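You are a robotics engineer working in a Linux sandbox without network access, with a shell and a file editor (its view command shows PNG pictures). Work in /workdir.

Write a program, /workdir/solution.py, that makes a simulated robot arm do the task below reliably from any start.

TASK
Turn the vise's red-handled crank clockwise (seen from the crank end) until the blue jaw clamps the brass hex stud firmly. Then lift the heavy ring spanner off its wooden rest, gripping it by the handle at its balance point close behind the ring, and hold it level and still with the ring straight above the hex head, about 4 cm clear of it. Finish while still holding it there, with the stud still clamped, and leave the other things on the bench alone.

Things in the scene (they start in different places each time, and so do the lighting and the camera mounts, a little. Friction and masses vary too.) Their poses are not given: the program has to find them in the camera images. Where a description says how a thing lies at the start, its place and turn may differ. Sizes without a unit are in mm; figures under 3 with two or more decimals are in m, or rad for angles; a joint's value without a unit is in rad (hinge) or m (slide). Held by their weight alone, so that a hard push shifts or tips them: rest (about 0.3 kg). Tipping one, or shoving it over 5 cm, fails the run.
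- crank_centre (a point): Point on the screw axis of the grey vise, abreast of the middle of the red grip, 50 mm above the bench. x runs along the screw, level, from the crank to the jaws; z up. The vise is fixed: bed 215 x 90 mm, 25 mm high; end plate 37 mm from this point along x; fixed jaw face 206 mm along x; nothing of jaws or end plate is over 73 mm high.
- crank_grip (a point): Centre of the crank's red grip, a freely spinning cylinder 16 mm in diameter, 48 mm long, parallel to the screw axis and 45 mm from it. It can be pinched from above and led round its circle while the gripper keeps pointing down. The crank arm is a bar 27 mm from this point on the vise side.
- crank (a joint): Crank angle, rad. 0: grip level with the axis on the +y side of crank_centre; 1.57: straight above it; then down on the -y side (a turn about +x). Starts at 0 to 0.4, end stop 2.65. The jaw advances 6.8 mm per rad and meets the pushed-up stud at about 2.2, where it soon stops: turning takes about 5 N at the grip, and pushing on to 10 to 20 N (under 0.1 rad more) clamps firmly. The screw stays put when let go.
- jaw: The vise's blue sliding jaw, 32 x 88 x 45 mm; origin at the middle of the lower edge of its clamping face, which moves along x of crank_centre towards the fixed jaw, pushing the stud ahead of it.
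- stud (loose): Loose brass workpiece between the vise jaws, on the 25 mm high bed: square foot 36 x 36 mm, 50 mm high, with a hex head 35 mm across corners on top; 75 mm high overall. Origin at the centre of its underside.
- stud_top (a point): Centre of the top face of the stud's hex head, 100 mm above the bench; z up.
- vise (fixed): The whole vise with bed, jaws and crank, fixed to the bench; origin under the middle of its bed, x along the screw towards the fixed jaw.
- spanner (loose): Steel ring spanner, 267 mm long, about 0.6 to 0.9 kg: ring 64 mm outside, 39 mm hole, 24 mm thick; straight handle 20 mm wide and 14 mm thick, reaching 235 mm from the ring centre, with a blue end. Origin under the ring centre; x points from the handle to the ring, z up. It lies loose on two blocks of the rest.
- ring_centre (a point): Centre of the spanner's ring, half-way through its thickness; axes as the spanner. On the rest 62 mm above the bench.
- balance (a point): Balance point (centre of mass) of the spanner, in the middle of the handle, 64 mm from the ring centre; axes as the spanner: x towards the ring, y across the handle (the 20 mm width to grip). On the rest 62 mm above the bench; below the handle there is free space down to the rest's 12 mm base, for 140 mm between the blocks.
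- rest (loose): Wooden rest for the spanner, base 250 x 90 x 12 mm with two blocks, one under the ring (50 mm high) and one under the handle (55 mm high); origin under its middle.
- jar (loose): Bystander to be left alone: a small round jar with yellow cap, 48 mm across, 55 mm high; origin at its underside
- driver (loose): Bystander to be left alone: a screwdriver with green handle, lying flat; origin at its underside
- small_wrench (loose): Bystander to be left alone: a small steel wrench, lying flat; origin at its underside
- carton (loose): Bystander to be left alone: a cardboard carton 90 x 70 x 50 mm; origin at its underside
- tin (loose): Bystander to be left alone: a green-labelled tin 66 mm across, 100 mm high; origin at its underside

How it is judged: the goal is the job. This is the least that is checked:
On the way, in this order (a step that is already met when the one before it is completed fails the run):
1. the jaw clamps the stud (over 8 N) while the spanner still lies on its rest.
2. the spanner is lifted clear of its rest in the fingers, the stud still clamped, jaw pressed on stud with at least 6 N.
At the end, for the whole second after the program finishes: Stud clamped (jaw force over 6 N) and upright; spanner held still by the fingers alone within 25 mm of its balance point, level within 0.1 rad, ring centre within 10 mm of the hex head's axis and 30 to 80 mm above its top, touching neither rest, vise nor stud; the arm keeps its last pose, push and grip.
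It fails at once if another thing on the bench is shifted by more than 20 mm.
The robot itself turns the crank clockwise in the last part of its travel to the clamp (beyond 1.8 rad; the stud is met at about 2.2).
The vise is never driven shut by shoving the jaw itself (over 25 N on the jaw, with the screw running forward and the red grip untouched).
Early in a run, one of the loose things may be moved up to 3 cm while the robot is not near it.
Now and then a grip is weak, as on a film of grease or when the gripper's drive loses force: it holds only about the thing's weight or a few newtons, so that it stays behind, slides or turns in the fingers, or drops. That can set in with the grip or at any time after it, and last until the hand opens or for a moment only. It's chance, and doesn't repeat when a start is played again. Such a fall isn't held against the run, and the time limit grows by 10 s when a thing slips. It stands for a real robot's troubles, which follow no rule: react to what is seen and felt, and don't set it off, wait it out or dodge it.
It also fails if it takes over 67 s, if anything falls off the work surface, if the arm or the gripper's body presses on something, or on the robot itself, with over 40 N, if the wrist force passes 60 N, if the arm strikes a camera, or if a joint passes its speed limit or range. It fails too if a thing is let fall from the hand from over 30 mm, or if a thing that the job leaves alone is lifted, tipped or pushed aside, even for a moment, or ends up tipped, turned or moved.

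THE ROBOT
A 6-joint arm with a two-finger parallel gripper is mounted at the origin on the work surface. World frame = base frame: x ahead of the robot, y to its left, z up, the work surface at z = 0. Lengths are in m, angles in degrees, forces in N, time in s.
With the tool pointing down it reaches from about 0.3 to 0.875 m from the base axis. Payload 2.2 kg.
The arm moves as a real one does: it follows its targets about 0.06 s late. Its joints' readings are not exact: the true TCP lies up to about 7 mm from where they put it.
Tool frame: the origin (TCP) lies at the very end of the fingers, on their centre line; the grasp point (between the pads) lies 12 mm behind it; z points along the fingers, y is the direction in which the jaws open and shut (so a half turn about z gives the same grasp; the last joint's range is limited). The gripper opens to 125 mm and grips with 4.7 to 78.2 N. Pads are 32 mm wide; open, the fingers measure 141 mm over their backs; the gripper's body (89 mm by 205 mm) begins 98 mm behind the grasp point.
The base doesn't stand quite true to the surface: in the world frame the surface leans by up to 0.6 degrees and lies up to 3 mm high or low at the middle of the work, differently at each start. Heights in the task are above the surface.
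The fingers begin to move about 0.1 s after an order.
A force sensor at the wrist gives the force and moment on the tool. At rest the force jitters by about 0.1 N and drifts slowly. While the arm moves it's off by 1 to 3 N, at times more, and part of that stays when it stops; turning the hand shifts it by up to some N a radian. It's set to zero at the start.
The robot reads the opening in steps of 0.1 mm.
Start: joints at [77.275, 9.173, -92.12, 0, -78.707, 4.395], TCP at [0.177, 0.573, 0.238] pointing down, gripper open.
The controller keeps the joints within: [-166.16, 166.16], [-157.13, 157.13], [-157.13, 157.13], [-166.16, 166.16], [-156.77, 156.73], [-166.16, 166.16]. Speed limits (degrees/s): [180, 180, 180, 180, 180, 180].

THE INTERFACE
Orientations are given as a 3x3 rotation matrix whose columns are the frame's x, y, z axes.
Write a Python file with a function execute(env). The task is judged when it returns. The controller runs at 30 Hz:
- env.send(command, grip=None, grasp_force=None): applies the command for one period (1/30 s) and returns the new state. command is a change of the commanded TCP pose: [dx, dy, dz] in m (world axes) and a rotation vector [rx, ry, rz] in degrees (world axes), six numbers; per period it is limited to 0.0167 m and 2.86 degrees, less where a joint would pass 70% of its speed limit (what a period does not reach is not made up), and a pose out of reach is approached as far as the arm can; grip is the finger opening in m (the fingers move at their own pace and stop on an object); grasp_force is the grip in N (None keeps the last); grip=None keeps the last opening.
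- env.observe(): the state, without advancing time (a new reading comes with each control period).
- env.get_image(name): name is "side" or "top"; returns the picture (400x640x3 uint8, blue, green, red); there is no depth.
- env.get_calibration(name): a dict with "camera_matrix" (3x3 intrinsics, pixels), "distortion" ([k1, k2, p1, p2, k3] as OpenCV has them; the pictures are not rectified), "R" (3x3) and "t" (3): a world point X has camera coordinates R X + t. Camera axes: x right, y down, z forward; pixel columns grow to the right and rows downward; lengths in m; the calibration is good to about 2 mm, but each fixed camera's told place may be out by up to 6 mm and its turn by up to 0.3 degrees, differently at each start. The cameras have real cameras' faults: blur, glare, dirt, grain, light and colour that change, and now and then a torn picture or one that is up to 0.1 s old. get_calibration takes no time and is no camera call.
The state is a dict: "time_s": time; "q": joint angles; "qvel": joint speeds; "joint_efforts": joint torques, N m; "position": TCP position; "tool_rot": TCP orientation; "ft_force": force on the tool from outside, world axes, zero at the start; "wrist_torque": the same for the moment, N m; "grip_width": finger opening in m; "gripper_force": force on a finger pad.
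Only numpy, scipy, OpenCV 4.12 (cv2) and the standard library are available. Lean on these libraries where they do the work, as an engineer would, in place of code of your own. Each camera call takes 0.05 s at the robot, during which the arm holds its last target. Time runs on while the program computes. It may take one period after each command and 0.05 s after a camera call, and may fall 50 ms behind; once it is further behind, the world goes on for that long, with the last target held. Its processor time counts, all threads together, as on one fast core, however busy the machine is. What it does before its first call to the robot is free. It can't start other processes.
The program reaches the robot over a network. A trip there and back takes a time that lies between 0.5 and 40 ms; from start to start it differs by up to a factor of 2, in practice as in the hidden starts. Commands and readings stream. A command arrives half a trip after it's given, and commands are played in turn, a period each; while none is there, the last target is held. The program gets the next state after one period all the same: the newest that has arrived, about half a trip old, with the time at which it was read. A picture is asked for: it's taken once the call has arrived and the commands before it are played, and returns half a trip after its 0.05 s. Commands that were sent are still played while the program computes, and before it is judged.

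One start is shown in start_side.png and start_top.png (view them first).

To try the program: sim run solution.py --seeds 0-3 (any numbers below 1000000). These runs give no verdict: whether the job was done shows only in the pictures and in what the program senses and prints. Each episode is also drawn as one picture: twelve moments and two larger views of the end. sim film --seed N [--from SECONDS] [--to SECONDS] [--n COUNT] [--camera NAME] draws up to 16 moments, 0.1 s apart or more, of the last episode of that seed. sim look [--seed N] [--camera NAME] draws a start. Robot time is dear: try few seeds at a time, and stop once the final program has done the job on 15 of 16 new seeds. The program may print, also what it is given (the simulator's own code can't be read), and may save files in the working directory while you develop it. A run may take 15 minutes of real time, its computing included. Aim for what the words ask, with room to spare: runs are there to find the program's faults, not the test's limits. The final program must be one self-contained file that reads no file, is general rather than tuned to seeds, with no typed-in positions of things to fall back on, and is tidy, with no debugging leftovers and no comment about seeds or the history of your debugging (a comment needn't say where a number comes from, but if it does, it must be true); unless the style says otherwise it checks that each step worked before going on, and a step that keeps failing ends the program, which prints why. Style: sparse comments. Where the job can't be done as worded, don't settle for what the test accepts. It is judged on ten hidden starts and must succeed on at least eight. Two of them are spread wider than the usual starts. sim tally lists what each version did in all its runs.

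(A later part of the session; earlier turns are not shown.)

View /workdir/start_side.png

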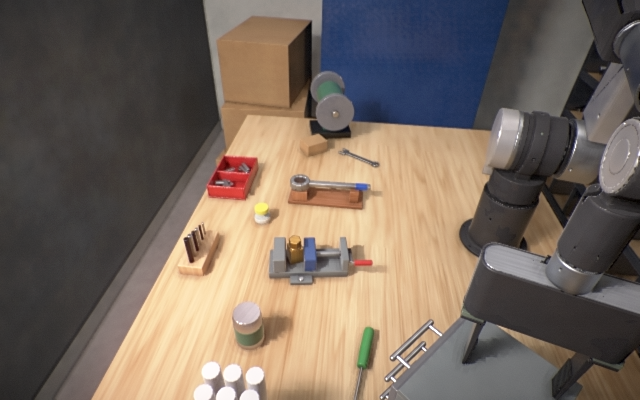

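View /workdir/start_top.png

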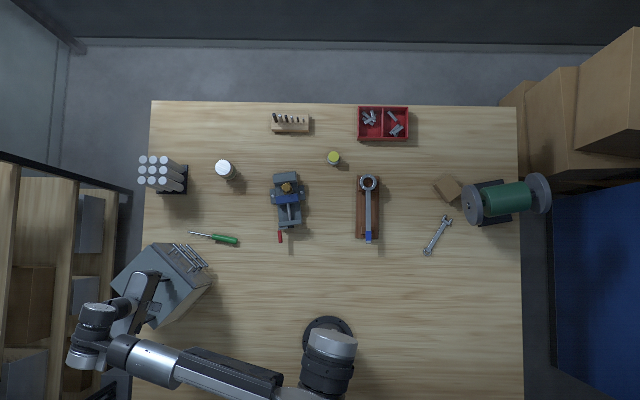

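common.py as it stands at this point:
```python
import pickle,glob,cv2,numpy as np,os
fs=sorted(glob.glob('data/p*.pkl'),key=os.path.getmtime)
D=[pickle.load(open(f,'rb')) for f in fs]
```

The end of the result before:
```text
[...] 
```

```bash
cd /workdir; cat > m2.py <<'E'
import cv2,glob,numpy as np
ss=sorted(int(f.split('/')[1].split('_')[0]) for f in glob.glob('looks/*_top.png'))
T=[]
for s in ss:
    im=cv2.imread(f'looks/{s}_top.png'); f=cv2.GaussianBlur(im.astype('f4'),(0,0),2.5)
    b=(f[...,0]-f[...,2])[130:260,200:460]
    y,x=np.unravel_index(b.argmax(),b.shape)
    b=cv2.blur(np.clip(f[...,0]-f[...,2],0,None),(21,9))[130:260,200:460]
    y,x=np.unravel_index(b.argmax(),b.shape);x+=200;y+=130
    t=cv2.resize(im[y-35:y+50,x-28:x+28],None,fx=3,fy=3,interpolation=cv2.INTER_CUBIC)
    cv2.putText(t,str(s),(2,14),0,.5,(0,0,255),2);T.append(t)
while len(T)%11:T.append(T[0]*0)
cv2.imwrite('z.png',np.vstack([np.hstack(T[i:i+11]) for i in range(0,len(T),11)]))
E
python3 m2.py
```

View /workdir/z.png

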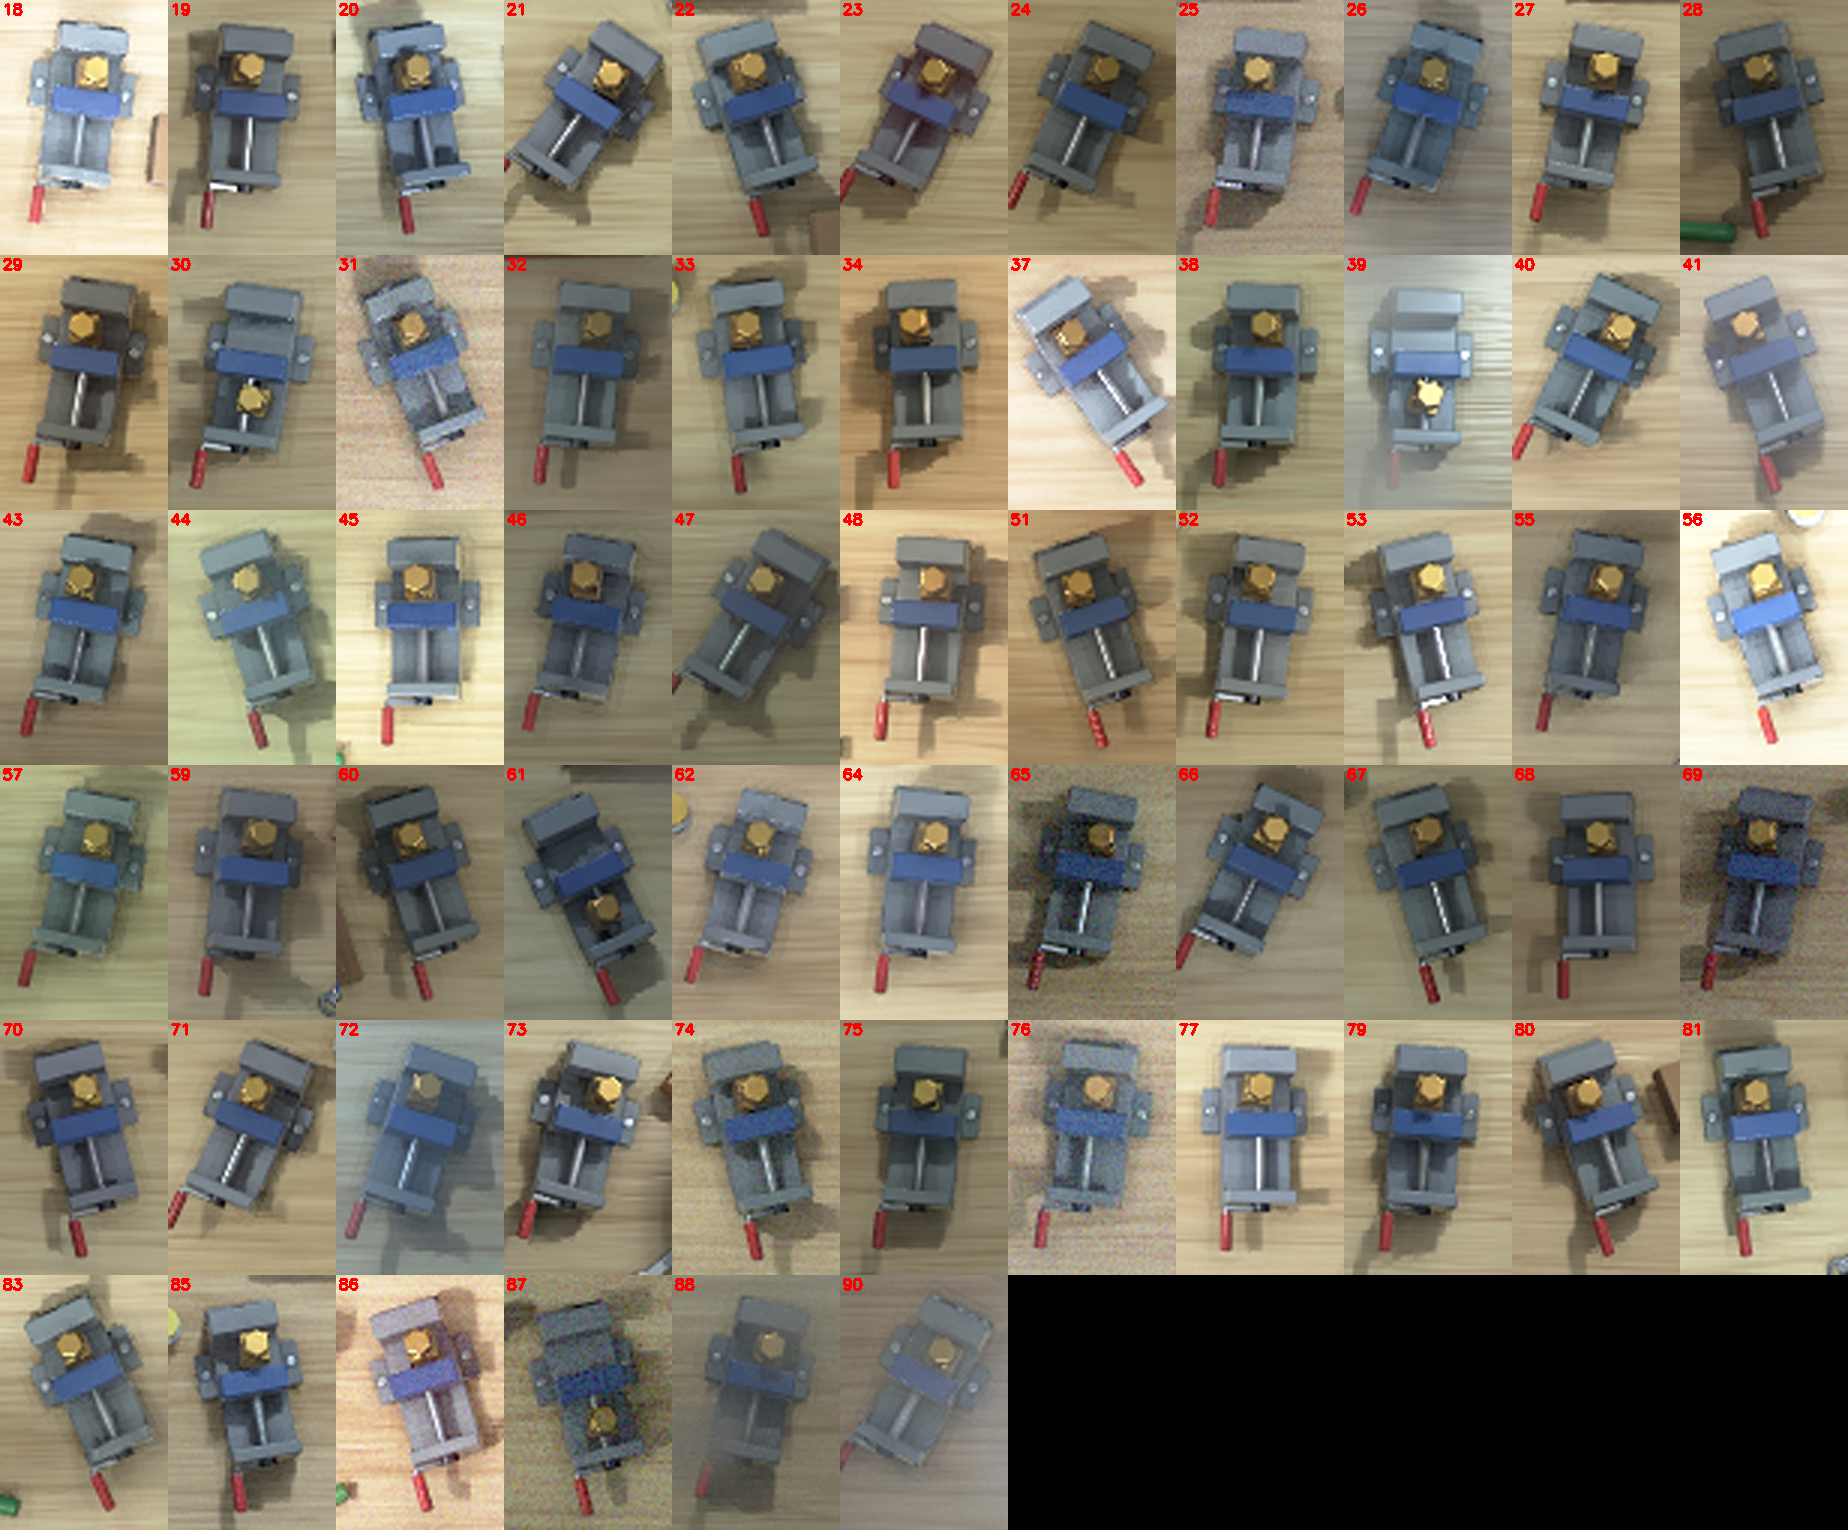

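```bash
cd /workdir; cat > vision.py <<'E'
import cv2
import numpy as np
from scipy.ndimage import map_coordinates, maximum_filter
from scipy.optimize import minimize
from scipy.spatial.transform import Rotation
E
cat > t1.py <<'E'
from common import *
def ortho(im,cal,z,xs,ys):
    X,Y=np.meshgrid(xs,ys);P=np.stack([X,Y,X*0+z],-1).reshape(-1,3)
    uv=cv2.projectPoints(P,cv2.Rodrigues(cal['R'])[0],cal['t'],cal['camera_matrix'],cal['distortion'])[0].reshape(*X.shape,2).astype('f4')
    return cv2.remap(im,uv,None,cv2.INTER_CUBIC)
rows=[]
for i in(2,8):
  d=D[i];r=[]
  for c in('top','side'):
    im=np.mean(d['im'][c],0).astype('uint8')
    o=ortho(im,d['cal'][c],.069,np.arange(.42,.82,.0005),np.arange(.3,-.3,-.0005))
    for k in range(0,800,100):cv2.line(o,(k,0),(k,20),(0,0,0))
    r.append(o)
  cv2.imwrite('z%d.png'%i,np.hstack(r))
E
python3 t1.py
```

View /workdir/z8.png

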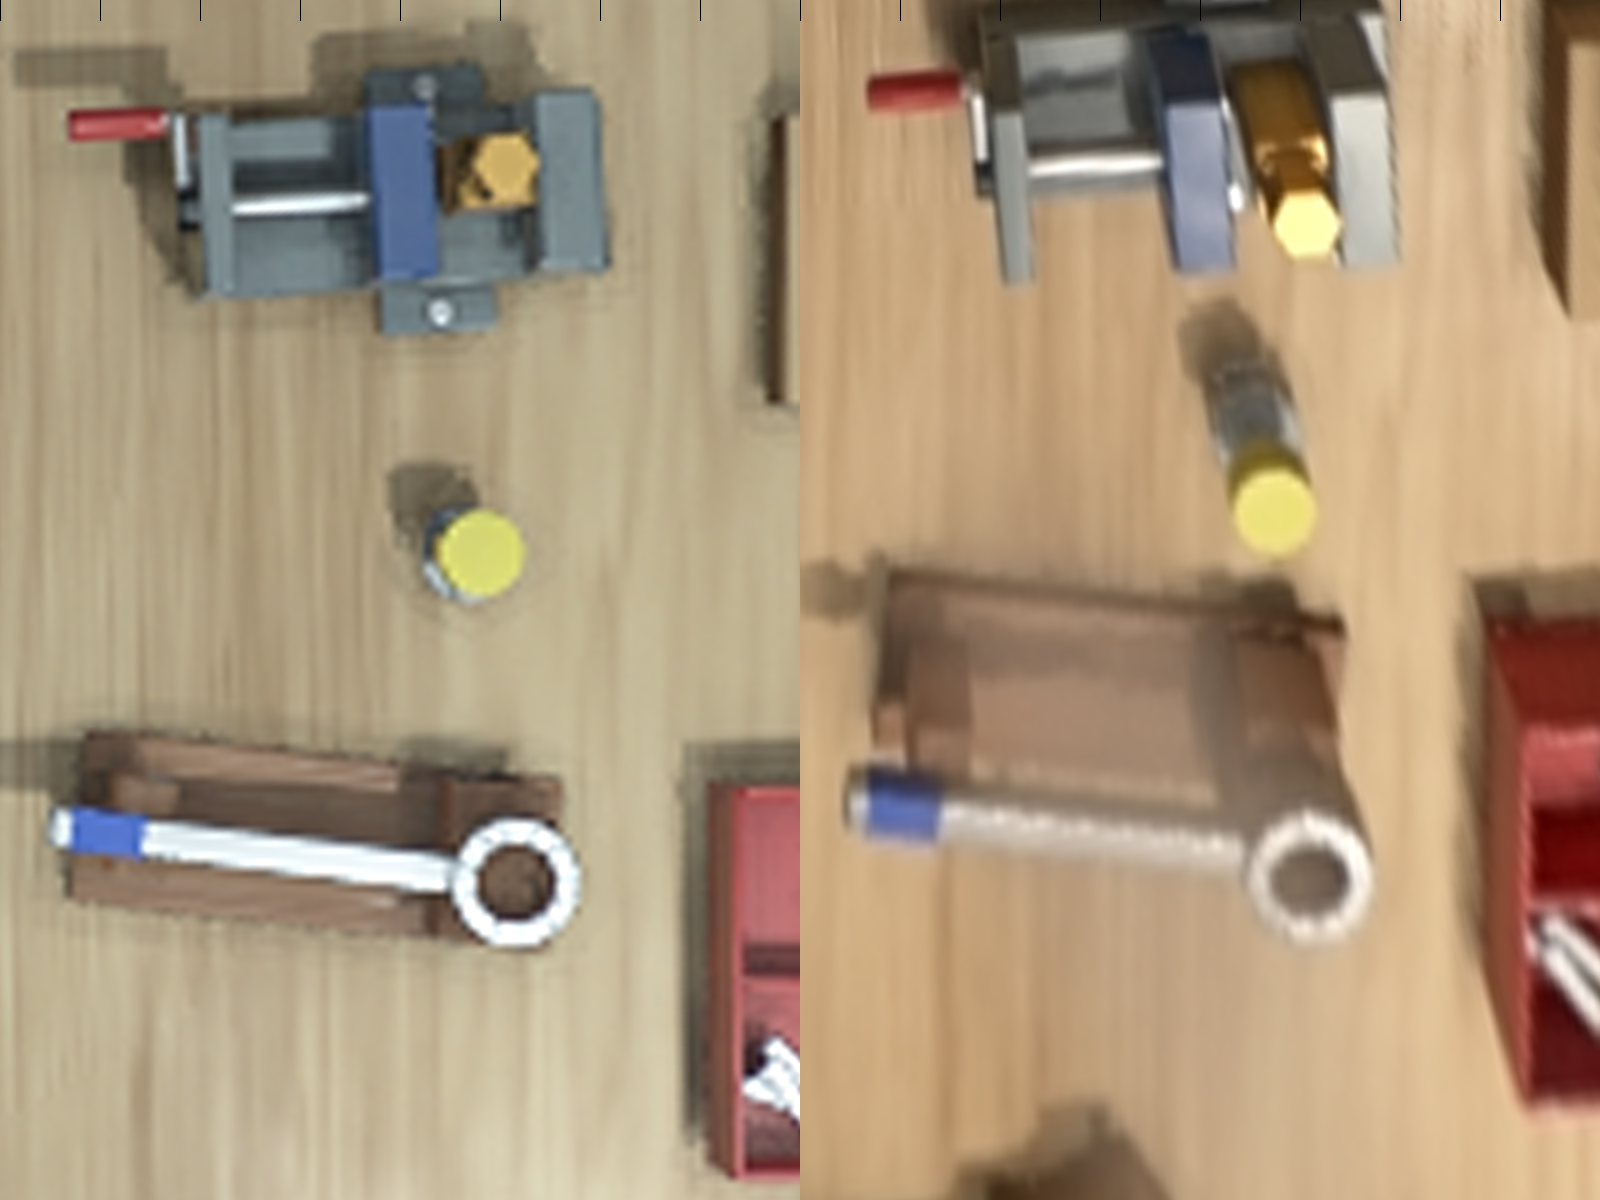

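```bash
cd /workdir; cat > vision.py <<'E'
import cv2
import numpy as np
from scipy.ndimage import map_coordinates, maximum_filter
from scipy.optimize import minimize
from scipy.spatial.transform import Rotation

CRANK_R, AXIS_Z = 0.045, 0.050
LEAD, MEET = 0.0068, 2.2
CLAMPED_X, STUD_TOP = 0.188, 0.100
BALANCE, BAND, REST_Z = 0.064, 0.142, 0.062
UP = np.array([0.0, 0.0, 1.0])


def frame(yaw, pitch=0.0):
    """Axes turned about z, then with x raised by pitch."""
    yaw, pitch = np.broadcast_arrays(yaw, pitch)
    return Rotation.from_euler("ZY", np.stack([yaw, -pitch], -1)).as_matrix()


def grid(*axes):
    return np.stack(np.meshgrid(*axes, indexing="ij"), -1).reshape(-1, len(axes))


def span(half, n):
    return np.linspace(-half, half, n)


class View:
    """A camera's picture as maps of local colour contrast; shift is its correction in the world."""

    def __init__(self, image, cal, shift):
        self.K, self.R, self.t, self.shift = cal["camera_matrix"], cal["R"], cal["t"], shift
        image = cv2.undistort(image.astype(np.float32), self.K, cal["distortion"])
        b, g, r = cv2.split(cv2.GaussianBlur(image, (0, 0), 0.7))
        level = (b + g + r) / 3 + 40
        cool = (b - r) / level
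        self.maps = {
            "blue": self.contrast(np.maximum((b - np.maximum(r, g)) / level, 0), 1.2, 8),
            "red": self.contrast(np.maximum((r - g) / level, 0), 1.2, 5),
            "steel": self.contrast(np.minimum(cool, 0.03), 0.7, 4),
            "brass": self.contrast(((r + g) / 2 - b) / level, 2.5, 7),
        }

    @staticmethod
    def contrast(m, near, far):
        return cv2.GaussianBlur(m, (0, 0), near) - cv2.GaussianBlur(m, (0, 0), far)

    def project(self, points):
        p = ((points - self.shift) @ self.R.T + self.t) @ self.K.T
        return p[..., :2] / p[..., 2:]

    def on_plane(self, pixels, z):
        origin = self.shift - self.R.T @ self.t
        rays = np.c_[pixels, np.ones(len(pixels))] @ np.linalg.inv(self.K).T @ self.R
        return origin + rays * (z - origin[2]) / rays[:, 2:]

    def sample(self, colour, points):
        uv = self.project(points)
        return map_coordinates(self.maps[colour], [uv[..., 1], uv[..., 0]], order=1).mean(-1)

    def score(self, parts):
        return sum(w * self.sample(colour, points) for colour, w, points in parts)

    def spots(self, colour, z, count):
        """The strongest spots of a colour within the arm's reach, taken to lie at height z."""
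        m = self.maps[colour]
        v, u = np.nonzero((m == maximum_filter(m, 9)) & (m > 0.01))
        p = self.on_plane(np.c_[u, v], z)
        order = np.argsort(-m[v, u])
        p = p[order]
        reach = np.hypot(p[:, 0], p[:, 1])
        return p[(reach > 0.25) & (reach < 0.9) & (p[:, 0] > 0.15)][:count]


def placed(origin, axes, points):
    return origin[..., None, :] + points @ np.swapaxes(axes, -1, -2)


def crank_grip(angle):
    angle = np.asarray(angle)
    return np.stack([0 * angle, CRANK_R * np.cos(angle), AXIS_Z + CRANK_R * np.sin(angle)], -1)


JAW_POINTS = grid(span(0.008, 3), span(0.037, 9), [0.045, 0.062])
GRIP_POINTS = grid(span(0.021, 9), [0], [0])
STUD_POINTS = grid(span(0.006, 2), span(0.006, 2), [0.06, 0.075, 0.09])
BAND_POINTS = grid(span(0.015, 7) - BAND, span(0.003, 2), [0])
HANDLE_POINTS = grid(np.linspace(-0.11, 0.025, 14), span(0.003, 2), [0])
_a = np.linspace(0, 2 * np.pi, 20, endpoint=False)
RING_POINTS = np.c_[BALANCE + 0.026 * np.cos(_a), 0.026 * np.sin(_a), 0 * _a + 0.003]


def vise_parts(p):
    """p: x, y, z of the bench under the crank centre, yaw, crank angle."""
    origin, axes, angle = p[..., :3], frame(p[..., 3]), p[..., 4]
    jaw_x = CLAMPED_X - 0.034 - LEAD * (MEET - angle)
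    jaw = JAW_POINTS + jaw_x[..., None, None] * np.array([1, 0, 0])
    grip = GRIP_POINTS + crank_grip(angle)[..., None, :]
    return [("blue", 1.0, placed(origin, axes, jaw)), ("red", 0.5, placed(origin, axes, grip))]


def spanner_parts(p):
    """p: x, y, z of the balance point, yaw, pitch."""
    origin, axes = p[..., :3], frame(p[..., 3], p[..., 4])
    return [("blue", 0.5, placed(origin, axes, BAND_POINTS)),
            ("steel", 1.0, placed(origin, axes, HANDLE_POINTS)),
            ("steel", 1.0, placed(origin, axes, RING_POINTS))]


def climb(score, start, steps):
    """The nearest maximum of score; steps are the rows along which start may vary."""
    steps = np.asarray(steps, float)
    n = len(steps)
    fit = minimize(lambda a: -score(start + a @ steps), np.zeros(n), method="Nelder-Mead",
                   options={"initial_simplex": np.vstack([np.zeros(n), np.eye(n)]),
                            "xatol": 0.05, "fatol": 1e-4, "maxfev": 60 * n})
    return start + fit.x @ steps


STEP = np.diag([0.004, 0.004, 0.004, 0.03, 0.08])
E
cat > t2.py <<'E'
from common import *
from vision import *
import time,sys
def load():
    L=[(str(i),{c:np.median(d['im'][c],0) for c in d['im']},d['cal']) for i,d in enumerate(D)]
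    for s in sorted(int(f.split('/')[1].split('_')[0]) for f in glob.glob('looks/*_top.png')):
        L.append(('s%d'%s,{c:cv2.imread(f'looks/{s}_{c}.png') for c in('top','side')},D[0]['cal']))
    return L
if __name__=='__main__':
  rows=[]
  for n,im,cal in load():
    if n not in('4','5','8','s39','s72','s88','s87','s56'):continue
    r=[]
    for c,sl in(('top',np.s_[140:270,210:440]),('side',np.s_[160:290,190:420])):
        v=View(im[c],cal[c],np.zeros(3))
        r+=[im[c][sl].astype('uint8')]+[cv2.cvtColor(np.clip(100+v.maps[k][sl]*900,0,255).astype('uint8'),8) for k in('blue','red','steel')]
    rows.append(np.hstack(r))
  cv2.imwrite('z.png',np.vstack(rows))
E
python3 t2.py
```

View /workdir/z.png

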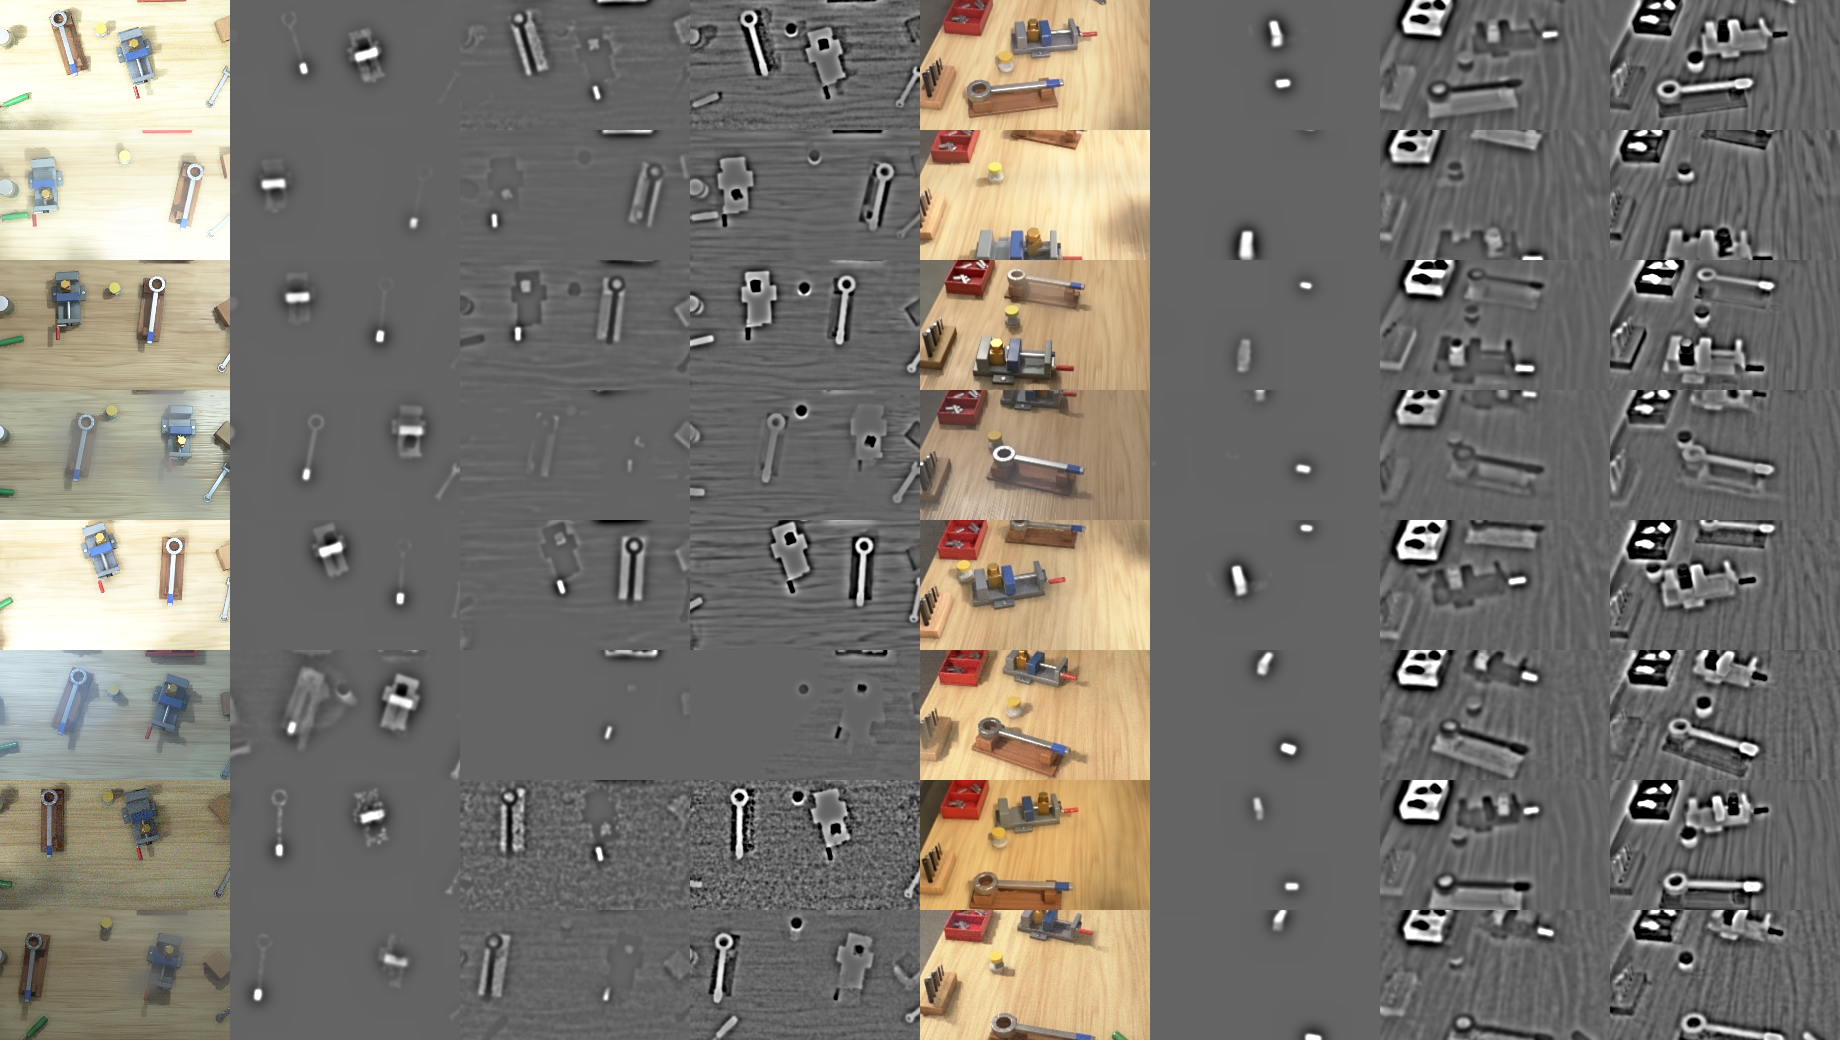

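```bash
cd /workdir; python3 - <<'E'
s=open('vision.py').read()
a=s.index('        cool = (b - r)');b=s.index('    @staticmethod')
s=s[:a]+'''        cool, blue = (b - r) / level, (b - np.maximum(r, g)) / level
        self.maps = {
            "blue": self.contrast(np.maximum(blue, 0.3 * blue), 1.2, 8),
            "red": self.contrast(np.minimum(r - g, r - 2 * g + b) / level, 1.2, 5),
            "steel": self.contrast(np.minimum(cool, 0.4 * cool), 0.7, 4),
            "brass": self.contrast(((r + g) / 2 - b) / level, 2.5, 7),
        }

'''+s[b:]
s=s.replace('''        return sum(w * self.sample(colour, points) for colour, w, points in parts)
''','''        """Favours poses at which every part shows, over one strong part."""
        return sum(w * np.arcsinh(self.sample(colour, points) / 0.02) for colour, w, points in parts)
''')
s=s.replace('''    return [("blue", 1.0, placed(origin, axes, jaw)), ("red", 0.5, placed(origin, axes, grip))]''',
'''    return [("blue", 1.0, placed(origin, axes, jaw)), ("red", 1.0, placed(origin, axes, grip)),
            ("steel", 1.0, placed(origin, axes, BODY_POINTS))]''')
s=s.replace('GRIP_POINTS = grid','''BODY_POINTS = np.vstack([grid([0.045, 0.225], span(0.036, 7), [0.06]),
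                         grid(np.linspace(0.06, 0.225, 10), span(0.036, 2), [0.025])])
GRIP_POINTS = grid''')
s=s.replace('("blue", 0.5, placed','("blue", 1.0, placed')
s+='''

def total(views, parts):
    return sum(view.score(parts) for view in views)


def around(spots, ahead, yaws, last):
    """Poses whose point at `ahead` along x falls on one of the spots, for each yaw and last value."""
    i, yaw, last = grid(np.arange(len(spots)), yaws, last).T
    return np.c_[spots[i.astype(int)] - ahead * frame(yaw)[:, :, 0], yaw, last]


CIRCLE = np.radians(np.arange(-180, 180, 3))


def find_vise(views):
    """The vise's pose and crank angle, and how far each camera's own estimate lies from it."""
    spots = np.vstack([view.spots("blue", 0.055, 4) for view in views])
    poses = around(spots - 0.055 * UP, 0.141, CIRCLE, [0.2])
    start = poses[total(views, vise_parts(poses)).argmax()]

    def own(p, k):
        return p[:5] + np.r_[p[5:], 0, 0, 0] * (1, -1)[k]

    def score(p):
        return sum(view.score(vise_parts(own(p, k))) for k, view in enumerate(views))

    steps = np.diag([0.004, 0.004, 0, 0.03, 0.1, 0.003, 0.003])[[0, 1, 3, 4, 5, 6]]
    p = climb(score, np.r_[start, 0, 0], steps)
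    return p[:5], [own(p, k)[:3] - p[:3] for k in range(2)], score(p)


def find_spanner(views, heights):
    spots = np.vstack([view.spots("blue", z, 4) for view in views for z in heights])
    poses = around(spots, -BAND, CIRCLE, [0.0])
    start = poses[total(views, spanner_parts(poses)).argmax()]
    p = climb(lambda p: total(views, spanner_parts(p)), start, STEP[[0, 1, 3]])
    return p, total(views, spanner_parts(p))


def find_stud(views, vise):
    """The stud's place on the bed, in the vise's axes."""
    places = grid(np.arange(0.07, 0.195, 0.0015), span(0.039, 53), [0])
    points = placed(vise[:3], frame(vise[3]), places[:, None] + STUD_POINTS)
    scores = total(views, [("brass", 1.0, points)])
    return places[scores.argmax()], scores.max()
'''
open('vision.py','w').write(s)
E
cat > t3.py <<'E'
from t2 import *
np.set_printoptions(precision=3,suppress=True,linewidth=200)
T=[]
for n,im,cal in load()[:len(D)]:
    t0=time.process_time()
    V=[View(im[c],cal[c],np.zeros(3)) for c in('top','side')];t1=time.process_time()
    vise,off,sc=find_vise(V);t2=time.process_time()
    for v,o in zip(V,off):v.shift=-o
    st,s3=find_stud(V,vise)
    sp,s2=find_spanner(V,[REST_Z]);t3=time.process_time()
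    each=[climb(lambda p:v.score(spanner_parts(p)),sp,STEP[[0,1,3]]) for v in V]
    fr=climb(lambda p:total(V,spanner_parts(p)),sp,STEP)
    print(n,vise,(off[0]*1e3)[:2].round(1),'%.1f'%sc,st[:2],'%.1f'%s3,sp,'%.1f'%s2,((each[0]-each[1])*1e3)[[0,1,3]].round(1),((fr-sp)*1e3).round(0),'%.2f %.2f %.2f'%(t1-t0,t2-t1,t3-t2))
    for v,c in zip(V,('top','side')):
      u=cv2.undistort(im[c].astype('uint8'),v.K,cal[c]['distortion']);u=cv2.resize(u,None,fx=3,fy=3,interpolation=cv2.INTER_CUBIC)
      stp=placed(vise[:3],frame(vise[3]),(st+[0,0,.1])[None])
      for parts in(vise_parts(vise)+[(0,0,stp)],spanner_parts(sp)):
        P=np.vstack([v.project(p[2]) for p in parts])*3+1
        for p in P:cv2.circle(u,tuple(p.round().astype(int)),1,(0,255,0),-1)
        T.append(cv2.getRectSubPix(u,(300 if c=='side' else 160,240),tuple((P.max(0)+P.min(0))/2)))
cv2.imwrite('z.png',np.vstack([np.hstack(T[i:i+8]) for i in range(0,len(T)//8*8,8)]))
E
OMP_NUM_THREADS=1 python3 t3.py
```

View /workdir/z.png

```text
0 [ 0.49  -0.139 -0.     0.095  0.161] [-1.3  5.6] 17.4 [0.177 0.012] 6.4 [ 0.638  0.175  0.062 -0.105  0.   ] 17.8 [-0.9  2.2  3.2] [-0.  1.  2. -0. -2.] 0.04 0.09 0.03
1 [ 0.478 -0.138 -0.     0.117  0.231] [ 0.9 -1. ] 17.5 [0.178 0.003] 6.3 [ 0.629  0.119  0.062 -0.276  0.   ] 17.8 [-2.1  1.4 46.2] [-0.  1.  1. 13. 34.] 0.04 0.07 0.03
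2 [ 0.451  0.272 -0.     0.032  0.268] [ 0.6 -1.6] 16.7 [0.181 0.005] 6.2 [ 0.604 -0.173  0.062 -0.275  0.   ] 17.7 [-1.7 -5.5 30.9] [ 1. -3. -5.  6. 20.] 0.04 0.07 0.03
3 [ 0.44   0.179 -0.     0.365  0.203] [2.4 3.7] 16.4 [ 0.181 -0.006] 6.1 [ 0.603 -0.216  0.062 -0.123  0.   ] 17.3 [-0.8  4.6 20.2] [-0.  2.  3.  7. 10.] 0.04 0.09 0.03
4 [ 0.44  -0.116  0.     0.254  0.216] [ 2.6 -5.6] 16.6 [0.181 0.006] 6.2 [0.661 0.204 0.062 0.269 0.   ] 17.5 [ 3.6 -0.2  0.6] [ 0. -1. -1. -1.  2.] 0.03 0.05 0.03
5 [0.44  0.281 0.    0.083 0.088] [-6.2  2. ] 15.6 [ 0.097 -0.009] 5.8 [ 0.559 -0.285  0.062 -0.252  0.   ] 15.3 [-0.7  2.7 31.1] [-0.  1.  1. 11. 17.] 0.04 0.06 0.03
6 [ 0.412 -0.278 -0.    -0.122  0.335] [-2.5  6. ] 15.8 [0.183 0.002] 5.8 [ 0.608  0.265  0.062 -0.29   0.   ] 16.6 [ 4.6 -4.5 49.8] [ 0. -1. -5.  3. 44.] 0.04 0.07 0.03
7 [ 0.427 -0.196 -0.     0.356  0.216] [-0.8  4.2] 16.4 [0.186 0.011] 6.2 [0.655 0.074 0.062 0.113 0.   ] 16.5 [-5.   3.  43.1] [-1.  2.  3. 15. 37.] 0.04 0.07 0.03
8 [ 0.482  0.196 -0.     0.079  0.054] [2.2 0.1] 15.9 [0.184 0.007] 6.0 [ 0.613 -0.133  0.062 -0.129  0.   ] 16.2 [-1.4  0.5 27.8] [-0.  0.  0. 12. 20.] 0.04 0.06 0.03
9 [ 0.479 -0.205 -0.     0.248  0.027] [-3.6  3.8] 16.9 [0.184 0.   ] 6.3 [0.635 0.137 0.062 0.248 0.   ] 16.7 [-0.3  1.4 36.8] [-0.  0.  1. 13. 35.] 0.04 0.08 0.03
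```

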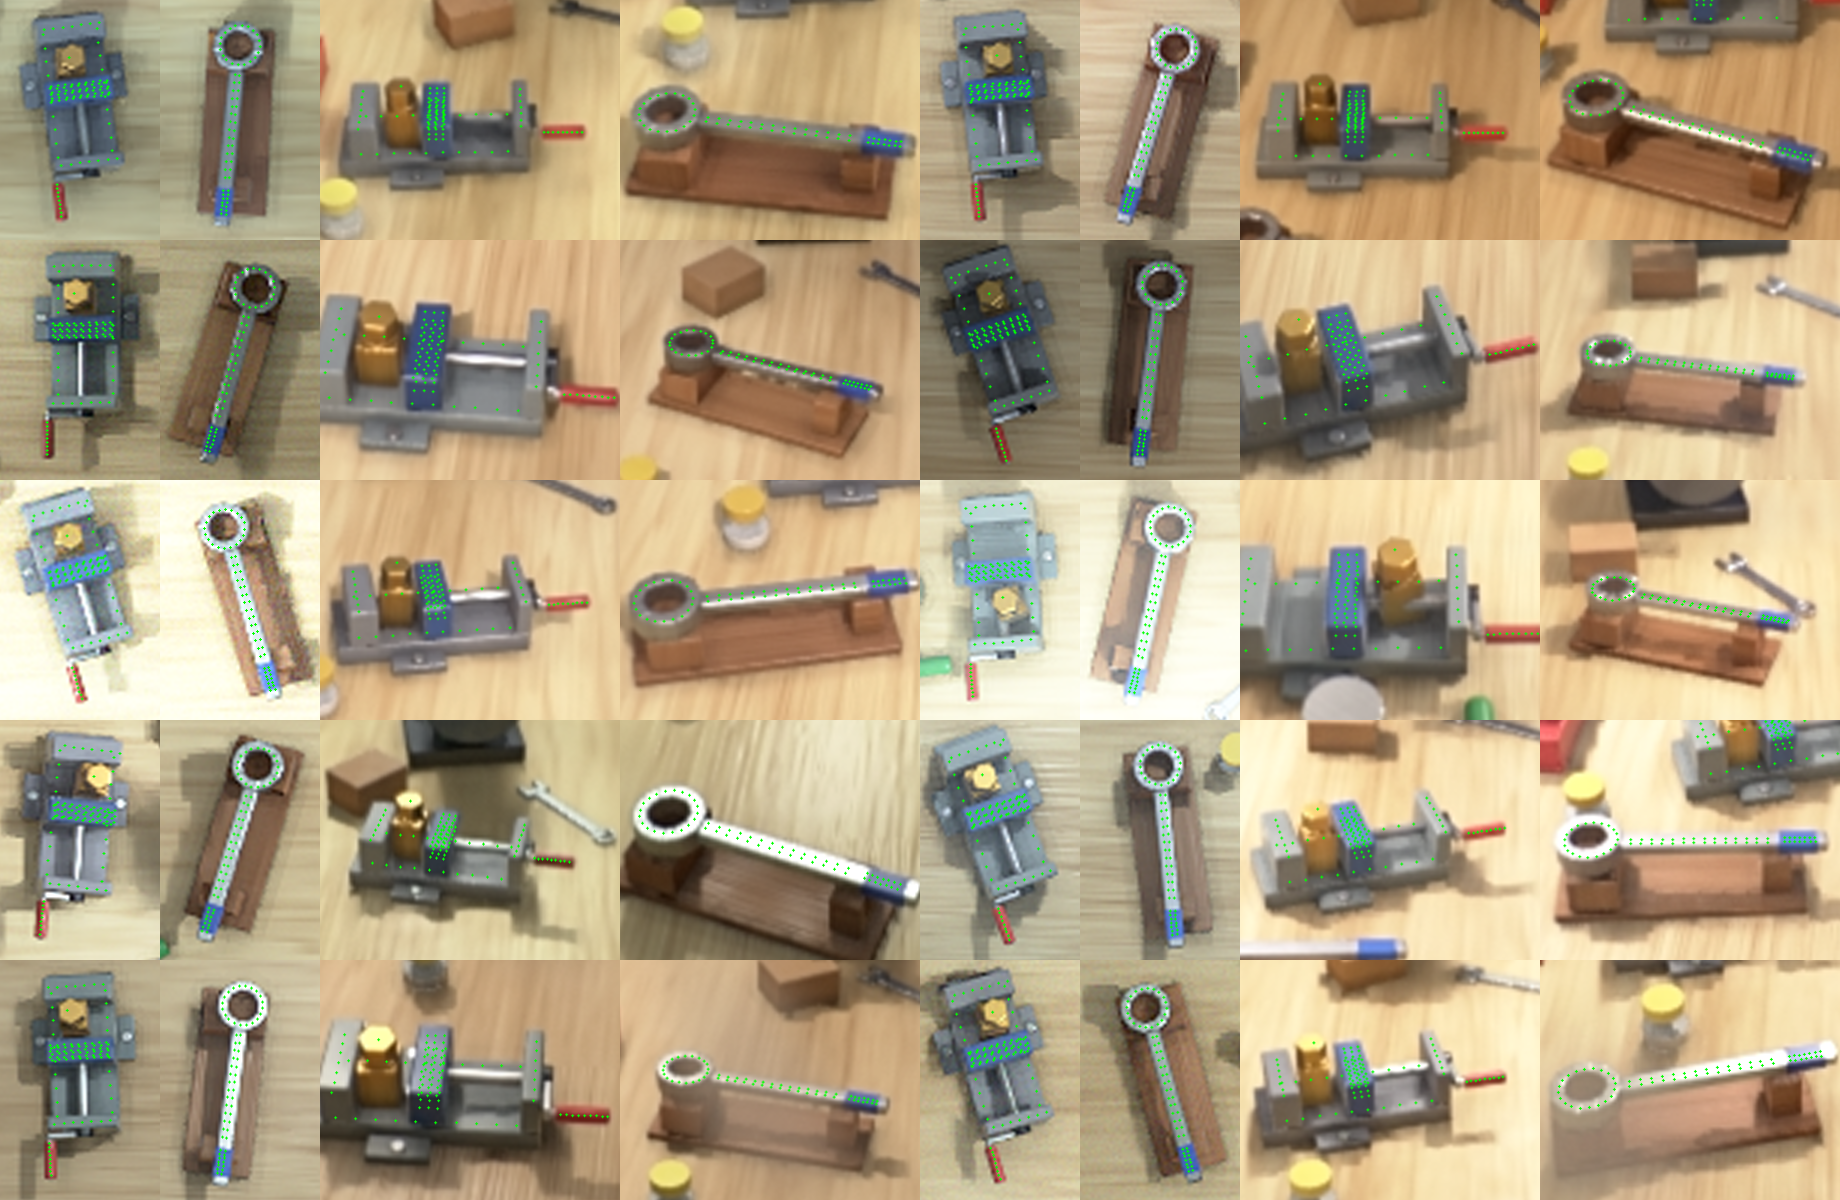

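```bash
cd /workdir; sed -i 's/0 \* _a + 0.003/0 * _a + 0.010/; s/span(0.003, 2), \[0\])/span(0.003, 2), [0.003])/' vision.py; OMP_NUM_THREADS=1 python3 t3.py | cut -c1-200; cat > t4.py <<'E'
from t2 import *
np.set_printoptions(precision=3,suppress=True,linewidth=200)
for n,im,cal in load()[len(D):]:
  o=[]
  for c in('top','side'):
    v=View(im[c],cal[c],np.zeros(3));V=[v,v]
    vise,off,sc=find_vise(V);st,s3=find_stud(V,vise);sp,s2=find_spanner(V,[REST_Z])
    o.append((vise,sc,st,s3,sp,s2))
  a,b=o
  bad=np.hypot(*(a[0]-b[0])[:2])>.09 or np.hypot(*(a[4]-b[4])[:2])>.09 or abs(a[0][3]-b[0][3])>.2 or abs(a[4][3]-b[4][3])>.2 or abs(a[2][0]-b[2][0])>.012
  print(n,a[0][[0,1,3]],a[4][[0,1,3]],a[2][:2],b[2][:2],np.round([a[1],b[1],a[3],b[3],a[5],b[5]],1),'BAD' if bad else '')
E
python3 t4.py
```

```text
0 [ 0.49  -0.139 -0.     0.095  0.161] [-1.3  5.6] 17.4 [0.177 0.012] 6.4 [ 0.636  0.177  0.062 -0.097  0.   ] 17.7 [ -0.6  -3.3 -18.6] [  1.  -2.  -3.  -8. -21.] 0.04 0.09 0.03
1 [ 0.478 -0.138 -0.     0.117  0.231] [ 0.9 -1. ] 17.5 [0.178 0.003] 6.3 [ 0.628  0.121  0.062 -0.266  0.   ] 17.7 [-1.7 -4.2 20.7] [ 1. -2. -4.  3. 12.] 0.04 0.07 0.03
2 [ 0.451  0.272 -0.     0.032  0.268] [ 0.6 -1.6] 16.7 [0.181 0.005] 6.2 [ 0.603 -0.171  0.062 -0.272  0.   ] 17.1 [ -0.9 -11.8  15.6] [  1.  -6. -10.   1.   0.] 0.04 0.07 0.03
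3 [ 0.44   0.179 -0.     0.365  0.203] [2.4 3.7] 16.4 [ 0.181 -0.006] 6.1 [ 0.602 -0.213  0.062 -0.11   0.   ] 17.3 [-0.3 -2.2 -6.6] [ 0. -1. -2. -6. -6.] 0.03 0.09 0.03
4 [ 0.44  -0.116  0.     0.254  0.216] [ 2.6 -5.6] 16.6 [0.181 0.006] 6.2 [0.66  0.206 0.062 0.28  0.   ] 17.2 [  3.9  -5.8 -22.9] [  1.  -3.  -6. -11. -20.] 0.04 0.05 0.03
5 [0.44  0.281 0.    0.083 0.088] [-6.2  2. ] 15.6 [ 0.097 -0.009] 5.8 [ 0.558 -0.282  0.062 -0.245  0.   ] 15.3 [ 0.2 -4.1  9.9] [ 0. -2. -3.  4.  1.] 0.03 0.06 0.03
6 [ 0.412 -0.278 -0.    -0.122  0.335] [-2.5  6. ] 15.8 [0.183 0.002] 5.8 [ 0.607  0.267  0.062 -0.284  0.   ] 16.2 [ 4.7 -9.7 31. ] [  2.  -3. -10.  -4.  23.] 0.04 0.08 0.03
7 [ 0.427 -0.196 -0.     0.356  0.216] [-0.8  4.2] 16.4 [0.186 0.011] 6.2 [0.654 0.077 0.062 0.12  0.   ] 16.6 [-4.1 -2.9 27. ] [ 0. -1. -2. 10. 27.] 0.04 0.07 0.04
8 [ 0.482  0.196 -0.     0.079  0.054] [2.2 0.1] 15.9 [0.184 0.007] 6.0 [ 0.612 -0.13   0.062 -0.119  0.   ] 16.0 [-1.1 -4.9 12.1] [ 1. -3. -5.  4.  3.] 0.04 0.06 0.03
9 [ 0.479 -0.205 -0.     0.248  0.027] [-3.6  3.8] 16.9 [0.184 0.   ] 6.3 [0.634 0.14  0.062 0.262 0.   ] 16.5 [-0.6 -4.5 15.2] [ 1. -2. -4. -1. 15.] 0.04 0.08 0.03
s18 [ 0.863 -0.308  1.473] [0.554 0.094 0.036] [ 0.102 -0.037] [0.174 0.026] [12.7 16.6  4.9  6.2 18.6 17. ] BAD
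s19 [ 0.42  -0.22  -0.135] [0.633 0.167 0.   ] [0.181 0.012] [0.177 0.039] [16.6 16.3  6.3  6.1 18.4 15.1] 
s20 [ 0.469 -0.285  0.129] [0.65  0.103 0.352] [0.178 0.006] [0.186 0.039] [17.3 17.4  6.7  6.3 17.8 17.5] 
s21 [ 0.862 -0.086 -1.951] [ 0.586 -0.227 -0.302] [ 0.181 -0.017] [0.172 0.007] [11.9 16.   4.1  5.9 18.7 16.5] BAD
s22 [ 0.498 -0.305  0.238] [0.65  0.048 0.215] [0.184 0.007] [0.184 0.039] [17.6 17.3  6.6  6.5 17.8 17.9] 
s23 [ 0.518  0.307 -0.448] [ 0.623 -0.046 -0.235] [ 0.18  -0.004] [0.175 0.017] [17.8 15.7  6.4  5.8 19.4 17.6] 
s24 [ 0.415 -0.183 -0.468] [ 0.561  0.115 -0.385] [0.183 0.007] [0.172 0.039] [17.7 17.2  6.3  5.9 18.6 17.4] 
s25 [ 0.532  0.198 -0.125] [ 0.662 -0.107  0.215] [0.177 0.003] [0.171 0.039] [17.  13.7  6.4  4.9 16.1 17.2] 
s26 [ 0.481  0.152 -0.328] [ 0.64  -0.182 -0.268] [ 0.178 -0.003] [0.171 0.022] [16.9 16.4  6.6  6.4 17.8 14.2] 
s27 [ 0.855 -0.312  1.416] [ 0.636  0.146 -0.227] [ 0.112 -0.037] [0.177 0.033] [12.5 17.1  4.8  6.  18.8 17.3] BAD
s28 [0.397 0.239 0.235] [ 0.49  -0.278  0.253] [ 0.183 -0.006] [ 0.186 -0.006] [16.8 14.8  6.2  5.  17.4 15.1] 
s29 [ 0.873 -0.124 -1.939] [ 0.569 -0.259 -0.05 ] [ 0.181 -0.01 ] [0.174 0.033] [12.9 15.7  4.2  5.6 19.3 16.7] BAD
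s30 [ 0.419  0.267 -0.158] [ 0.638 -0.11  -0.252] [ 0.096 -0.013] [0.091 0.039] [16.9 12.4  6.5  3.8 18.8 15.9] BAD
s31 [ 0.404 -0.136  0.347] [ 0.558  0.147 -0.289] [0.18  0.003] [ 0.195 -0.035] [17.1 11.8  6.5  4.5 17.7 13.9] BAD
s32 [ 0.524 -0.177 -0.167] [0.655 0.109 0.114] [ 0.183 -0.002] [0.174 0.032] [16.6 17.3  6.   6.3 17.3 17.7] 
s33 [ 0.481 -0.172  0.097] [0.643 0.073 0.016] [0.181 0.012] [0.183 0.039] [17.6 15.6  6.7  5.7 19.1 15.7] 
s34 [0.416 0.182 0.035] [ 0.622 -0.055  0.28 ] [0.183 0.005] [ 0.19  -0.009] [17.7 14.7  6.4  4.3 19.2 16.9] 
s37 [ 0.423 -0.195  0.556] [ 0.574  0.288 -0.332] [0.18  0.011] [0.193 0.039] [17.3 17.   6.5  6.4 18.6 14.4] BAD
s38 [0.509 0.258 0.266] [ 0.635 -0.308 -0.052] [0.109 0.02 ] [0.18  0.015] [13.2 14.5  4.2  5.3 18.8 16.7] BAD
s39 [ 0.479 -0.238 -0.081] [ 0.595  0.132 -0.2  ] [0.099 0.005] [0.097 0.024] [11.7 15.6  5.9  5.2 12.7 14.4] 
s40 [ 0.401 -0.137 -0.514] [ 0.597  0.099 -0.153] [ 0.184 -0.006] [0.175 0.017] [17.7 17.5  6.6  5.9 18.6 17.3] 
s41 [0.499 0.121 0.355] [ 0.63  -0.216  0.094] [0.186 0.003] [0.183 0.032] [14.2 16.5  5.6  6.1 14.  16.1] 
s43 [ 0.479  0.162 -0.192] [ 0.572 -0.311 -0.22 ] [0.18  0.006] [0.175 0.039] [17.6 15.8  6.6  5.5 18.4 17.2] 
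s44 [0.395 0.193 0.323] [ 0.561 -0.108 -0.07 ] [ 0.178 -0.007] [0.181 0.017] [15.5 16.8  5.9  5.8 16.9 17. ] 
s45 [ 0.455  0.235 -0.011] [ 0.614 -0.2    0.076] [0.183 0.002] [0.177 0.029] [18.  15.9  6.6  6.1 18.8 16. ] 
s46 [ 0.547  0.172 -0.191] [ 0.657 -0.2    0.137] [0.178 0.005] [ 0.102 -0.039] [17.1 11.4  6.4  4.  17.8 15.8] BAD
s47 [ 0.417  0.25  -0.536] [ 0.56  -0.076  0.239] [0.183 0.003] [0.174 0.032] [15.2 16.   5.9  6.2 17.4 17.8] 
s48 [ 0.509  0.229 -0.099] [ 0.65  -0.143 -0.011] [ 0.183 -0.01 ] [0.174 0.018] [16.7 16.2  6.   6.1 19.  17.1] 
s51 [ 0.857 -0.113 -1.972] [0.637 0.301 0.095] [0.07  0.039] [0.192 0.039] [12.8 17.1  4.4  6.6 19.2 17.7] BAD
s52 [ 0.859 -0.098 -1.951] [ 0.639  0.165 -0.355] [0.1   0.012] [0.18  0.039] [12.7 13.5  4.2  5.1 19.1 16.4] BAD
s53 [ 0.895 -0.087 -1.968] [0.656 0.136 0.176] [ 0.183 -0.01 ] [0.159 0.039] [13.5 14.2  4.5  4.5 18.8 16.7] BAD
s55 [ 0.421 -0.205 -0.227] [0.692 0.151 0.293] [ 0.178 -0.002] [0.175 0.037] [17.  17.   6.6  5.9 17.9 17. ] 
s56 [0.516 0.054 0.374] [ 0.611 -0.215 -0.106] [ 0.18  -0.039] [0.18 0.02] [13.5 16.6  4.7  6.2 17.9 17. ] 
s57 [0.492 0.189 0.048] [ 0.598 -0.208  0.105] [0.108 0.018] [0.175 0.018] [12.5 15.9  4.1  6.  17.6 17. ] BAD
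s59 [ 0.363 -0.221 -0.163] [0.585 0.15  0.272] [0.184 0.003] [0.177 0.039] [16.9 17.9  6.2  6.4 14.2 18.2] 
s60 [ 0.505 -0.097  0.279] [0.63  0.111 0.311] [0.178 0.007] [0.18  0.034] [16.6 15.8  6.3  6.1 17.6 16.5] 
s61 [ 0.49  -0.184  0.404] [0.637 0.19  0.243] [0.091 0.007] [0.103 0.039] [16.8 17.1  6.2  6.  16.4 17.6] BAD
s62 [ 0.494 -0.004 -0.282] [0.638 0.183 0.269] [0.175 0.006] [0.166 0.039] [16.9 17.1  6.3  6.3 16.4 17.7] 
s64 [ 0.427 -0.256 -0.157] [0.616 0.207 0.087] [0.18  0.002] [0.174 0.039] [17.1 17.3  6.5  6.4 18.5 17.9] 
s65 [ 0.488 -0.064 -0.211] [ 0.529  0.209 -0.354] [ 0.18  -0.006] [0.162 0.032] [16.9 13.5  6.5  5.  18.7 15.9] BAD
s66 [ 0.854 -0.313  1.471] [ 0.684  0.216 -0.104] [ 0.108 -0.039] [0.169 0.036] [12.5 16.9  4.6  6.2 18.7 18. ] BAD
s67 [ 0.408 -0.168  0.227] [ 0.61   0.142 -0.148] [ 0.186 -0.002] [0.189 0.027] [17.5 17.   6.4  5.9 17.9 16.3] 
s68 [0.496 0.218 0.308] [ 0.644 -0.149  0.019] [ 0.166 -0.039] [0.169 0.012] [12.2 15.9  4.1  6.2 16.2 16.2] BAD
s69 [ 0.429  0.208 -0.173] [ 0.583 -0.094 -0.031] [0.181 0.002] [0.102 0.02 ] [17.3 12.2  6.6  3.8 18.9 17.1] BAD
s70 [0.476 0.101 0.512] [ 0.61  -0.21  -0.354] [ 0.16  -0.039] [0.177 0.009] [12.5 15.1  5.1  5.7 18.4 16.1] BAD
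s71 [ 0.488  0.162 -0.402] [ 0.58  -0.319 -0.22 ] [0.177 0.003] [0.171 0.026] [16.9 15.2  6.6  5.9 18.7 16.7] 
s72 [ 0.445 -0.16  -0.342] [ 0.618  0.168 -0.34 ] [0.183 0.012] [0.174 0.039] [13.8 17.1  5.7  6.3  9.8 17.1] 
s73 [ 0.423 -0.267 -0.34 ] [ 0.64   0.199 -0.23 ] [ 0.184 -0.003] [0.171 0.032] [17.2 16.5  6.3  5.7 17.8 17.1] BAD
s74 [ 0.384 -0.255  0.183] [0.602 0.108 0.111] [0.183 0.005] [0.187 0.039] [17.7 16.5  6.5  6.3 16.9 15.1] 
s75 [ 0.436  0.163 -0.087] [ 0.604 -0.111  0.349] [ 0.178 -0.003] [0.172 0.027] [16.3 16.   6.3  6.1 16.3 16.9] 
s76 [ 0.426  0.271 -0.119] [ 0.505 -0.301  0.249] [ 0.183 -0.01 ] [ 0.178 -0.002] [16.2 14.2  6.3  4.9 12.8 12.5] 
s77 [ 0.426 -0.277 -0.053] [ 0.656  0.19  -0.312] [0.181 0.009] [0.177 0.039] [17.4 17.   6.6  6.3 18.5 17.5] 
s79 [ 0.435 -0.118 -0.117] [ 0.641  0.233 -0.092] [0.184 0.002] [0.172 0.039] [17.7 17.1  6.7  6.4 18.5 17.2] BAD
s80 [ 0.427 -0.297  0.29 ] [0.606 0.191 0.158] [0.178 0.011] [0.186 0.039] [17.8 16.3  6.6  5.9 18.3 15.6] 
s81 [ 0.881 -0.109 -1.918] [ 0.662  0.101 -0.251] [0.07  0.039] [0.18  0.039] [12.3 17.2  4.1  6.4 18.2 17.9] BAD
s83 [ 0.87  -0.289  1.512] [ 0.582 -0.271 -0.051] [ 0.106 -0.039] [0.183 0.007] [13.  14.3  5.   5.6 18.7 16.5] BAD
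s85 [ 0.474 -0.095  0.434] [0.508 0.321 0.092] [ 0.162 -0.039] [0.184 0.029] [13.7 17.   5.   6.3 18.4 17.8] BAD
s86 [0.465 0.252 0.285] [ 0.569 -0.057 -0.24 ] [ 0.181 -0.009] [0.18  0.015] [18.2 13.6  6.3  4.7 20.  16.3] 
s87 [ 0.506 -0.127  0.211] [ 0.655  0.262 -0.003] [0.087 0.002] [0.096 0.039] [17.2 16.5  6.2  6.  18.3 16.5] 
s88 [ 0.443 -0.155 -0.229] [ 0.599  0.33  -0.115] [ 0.181 -0.003] [0.172 0.03 ] [12.6 16.9  4.9  6.  17.1 17. ] 
s90 [ 0.449  0.203 -0.481] [ 0.572 -0.082  0.274] [ 0.178 -0.013] [0.168 0.017] [12.8 16.1  5.   5.8  9.4 17.6]
```

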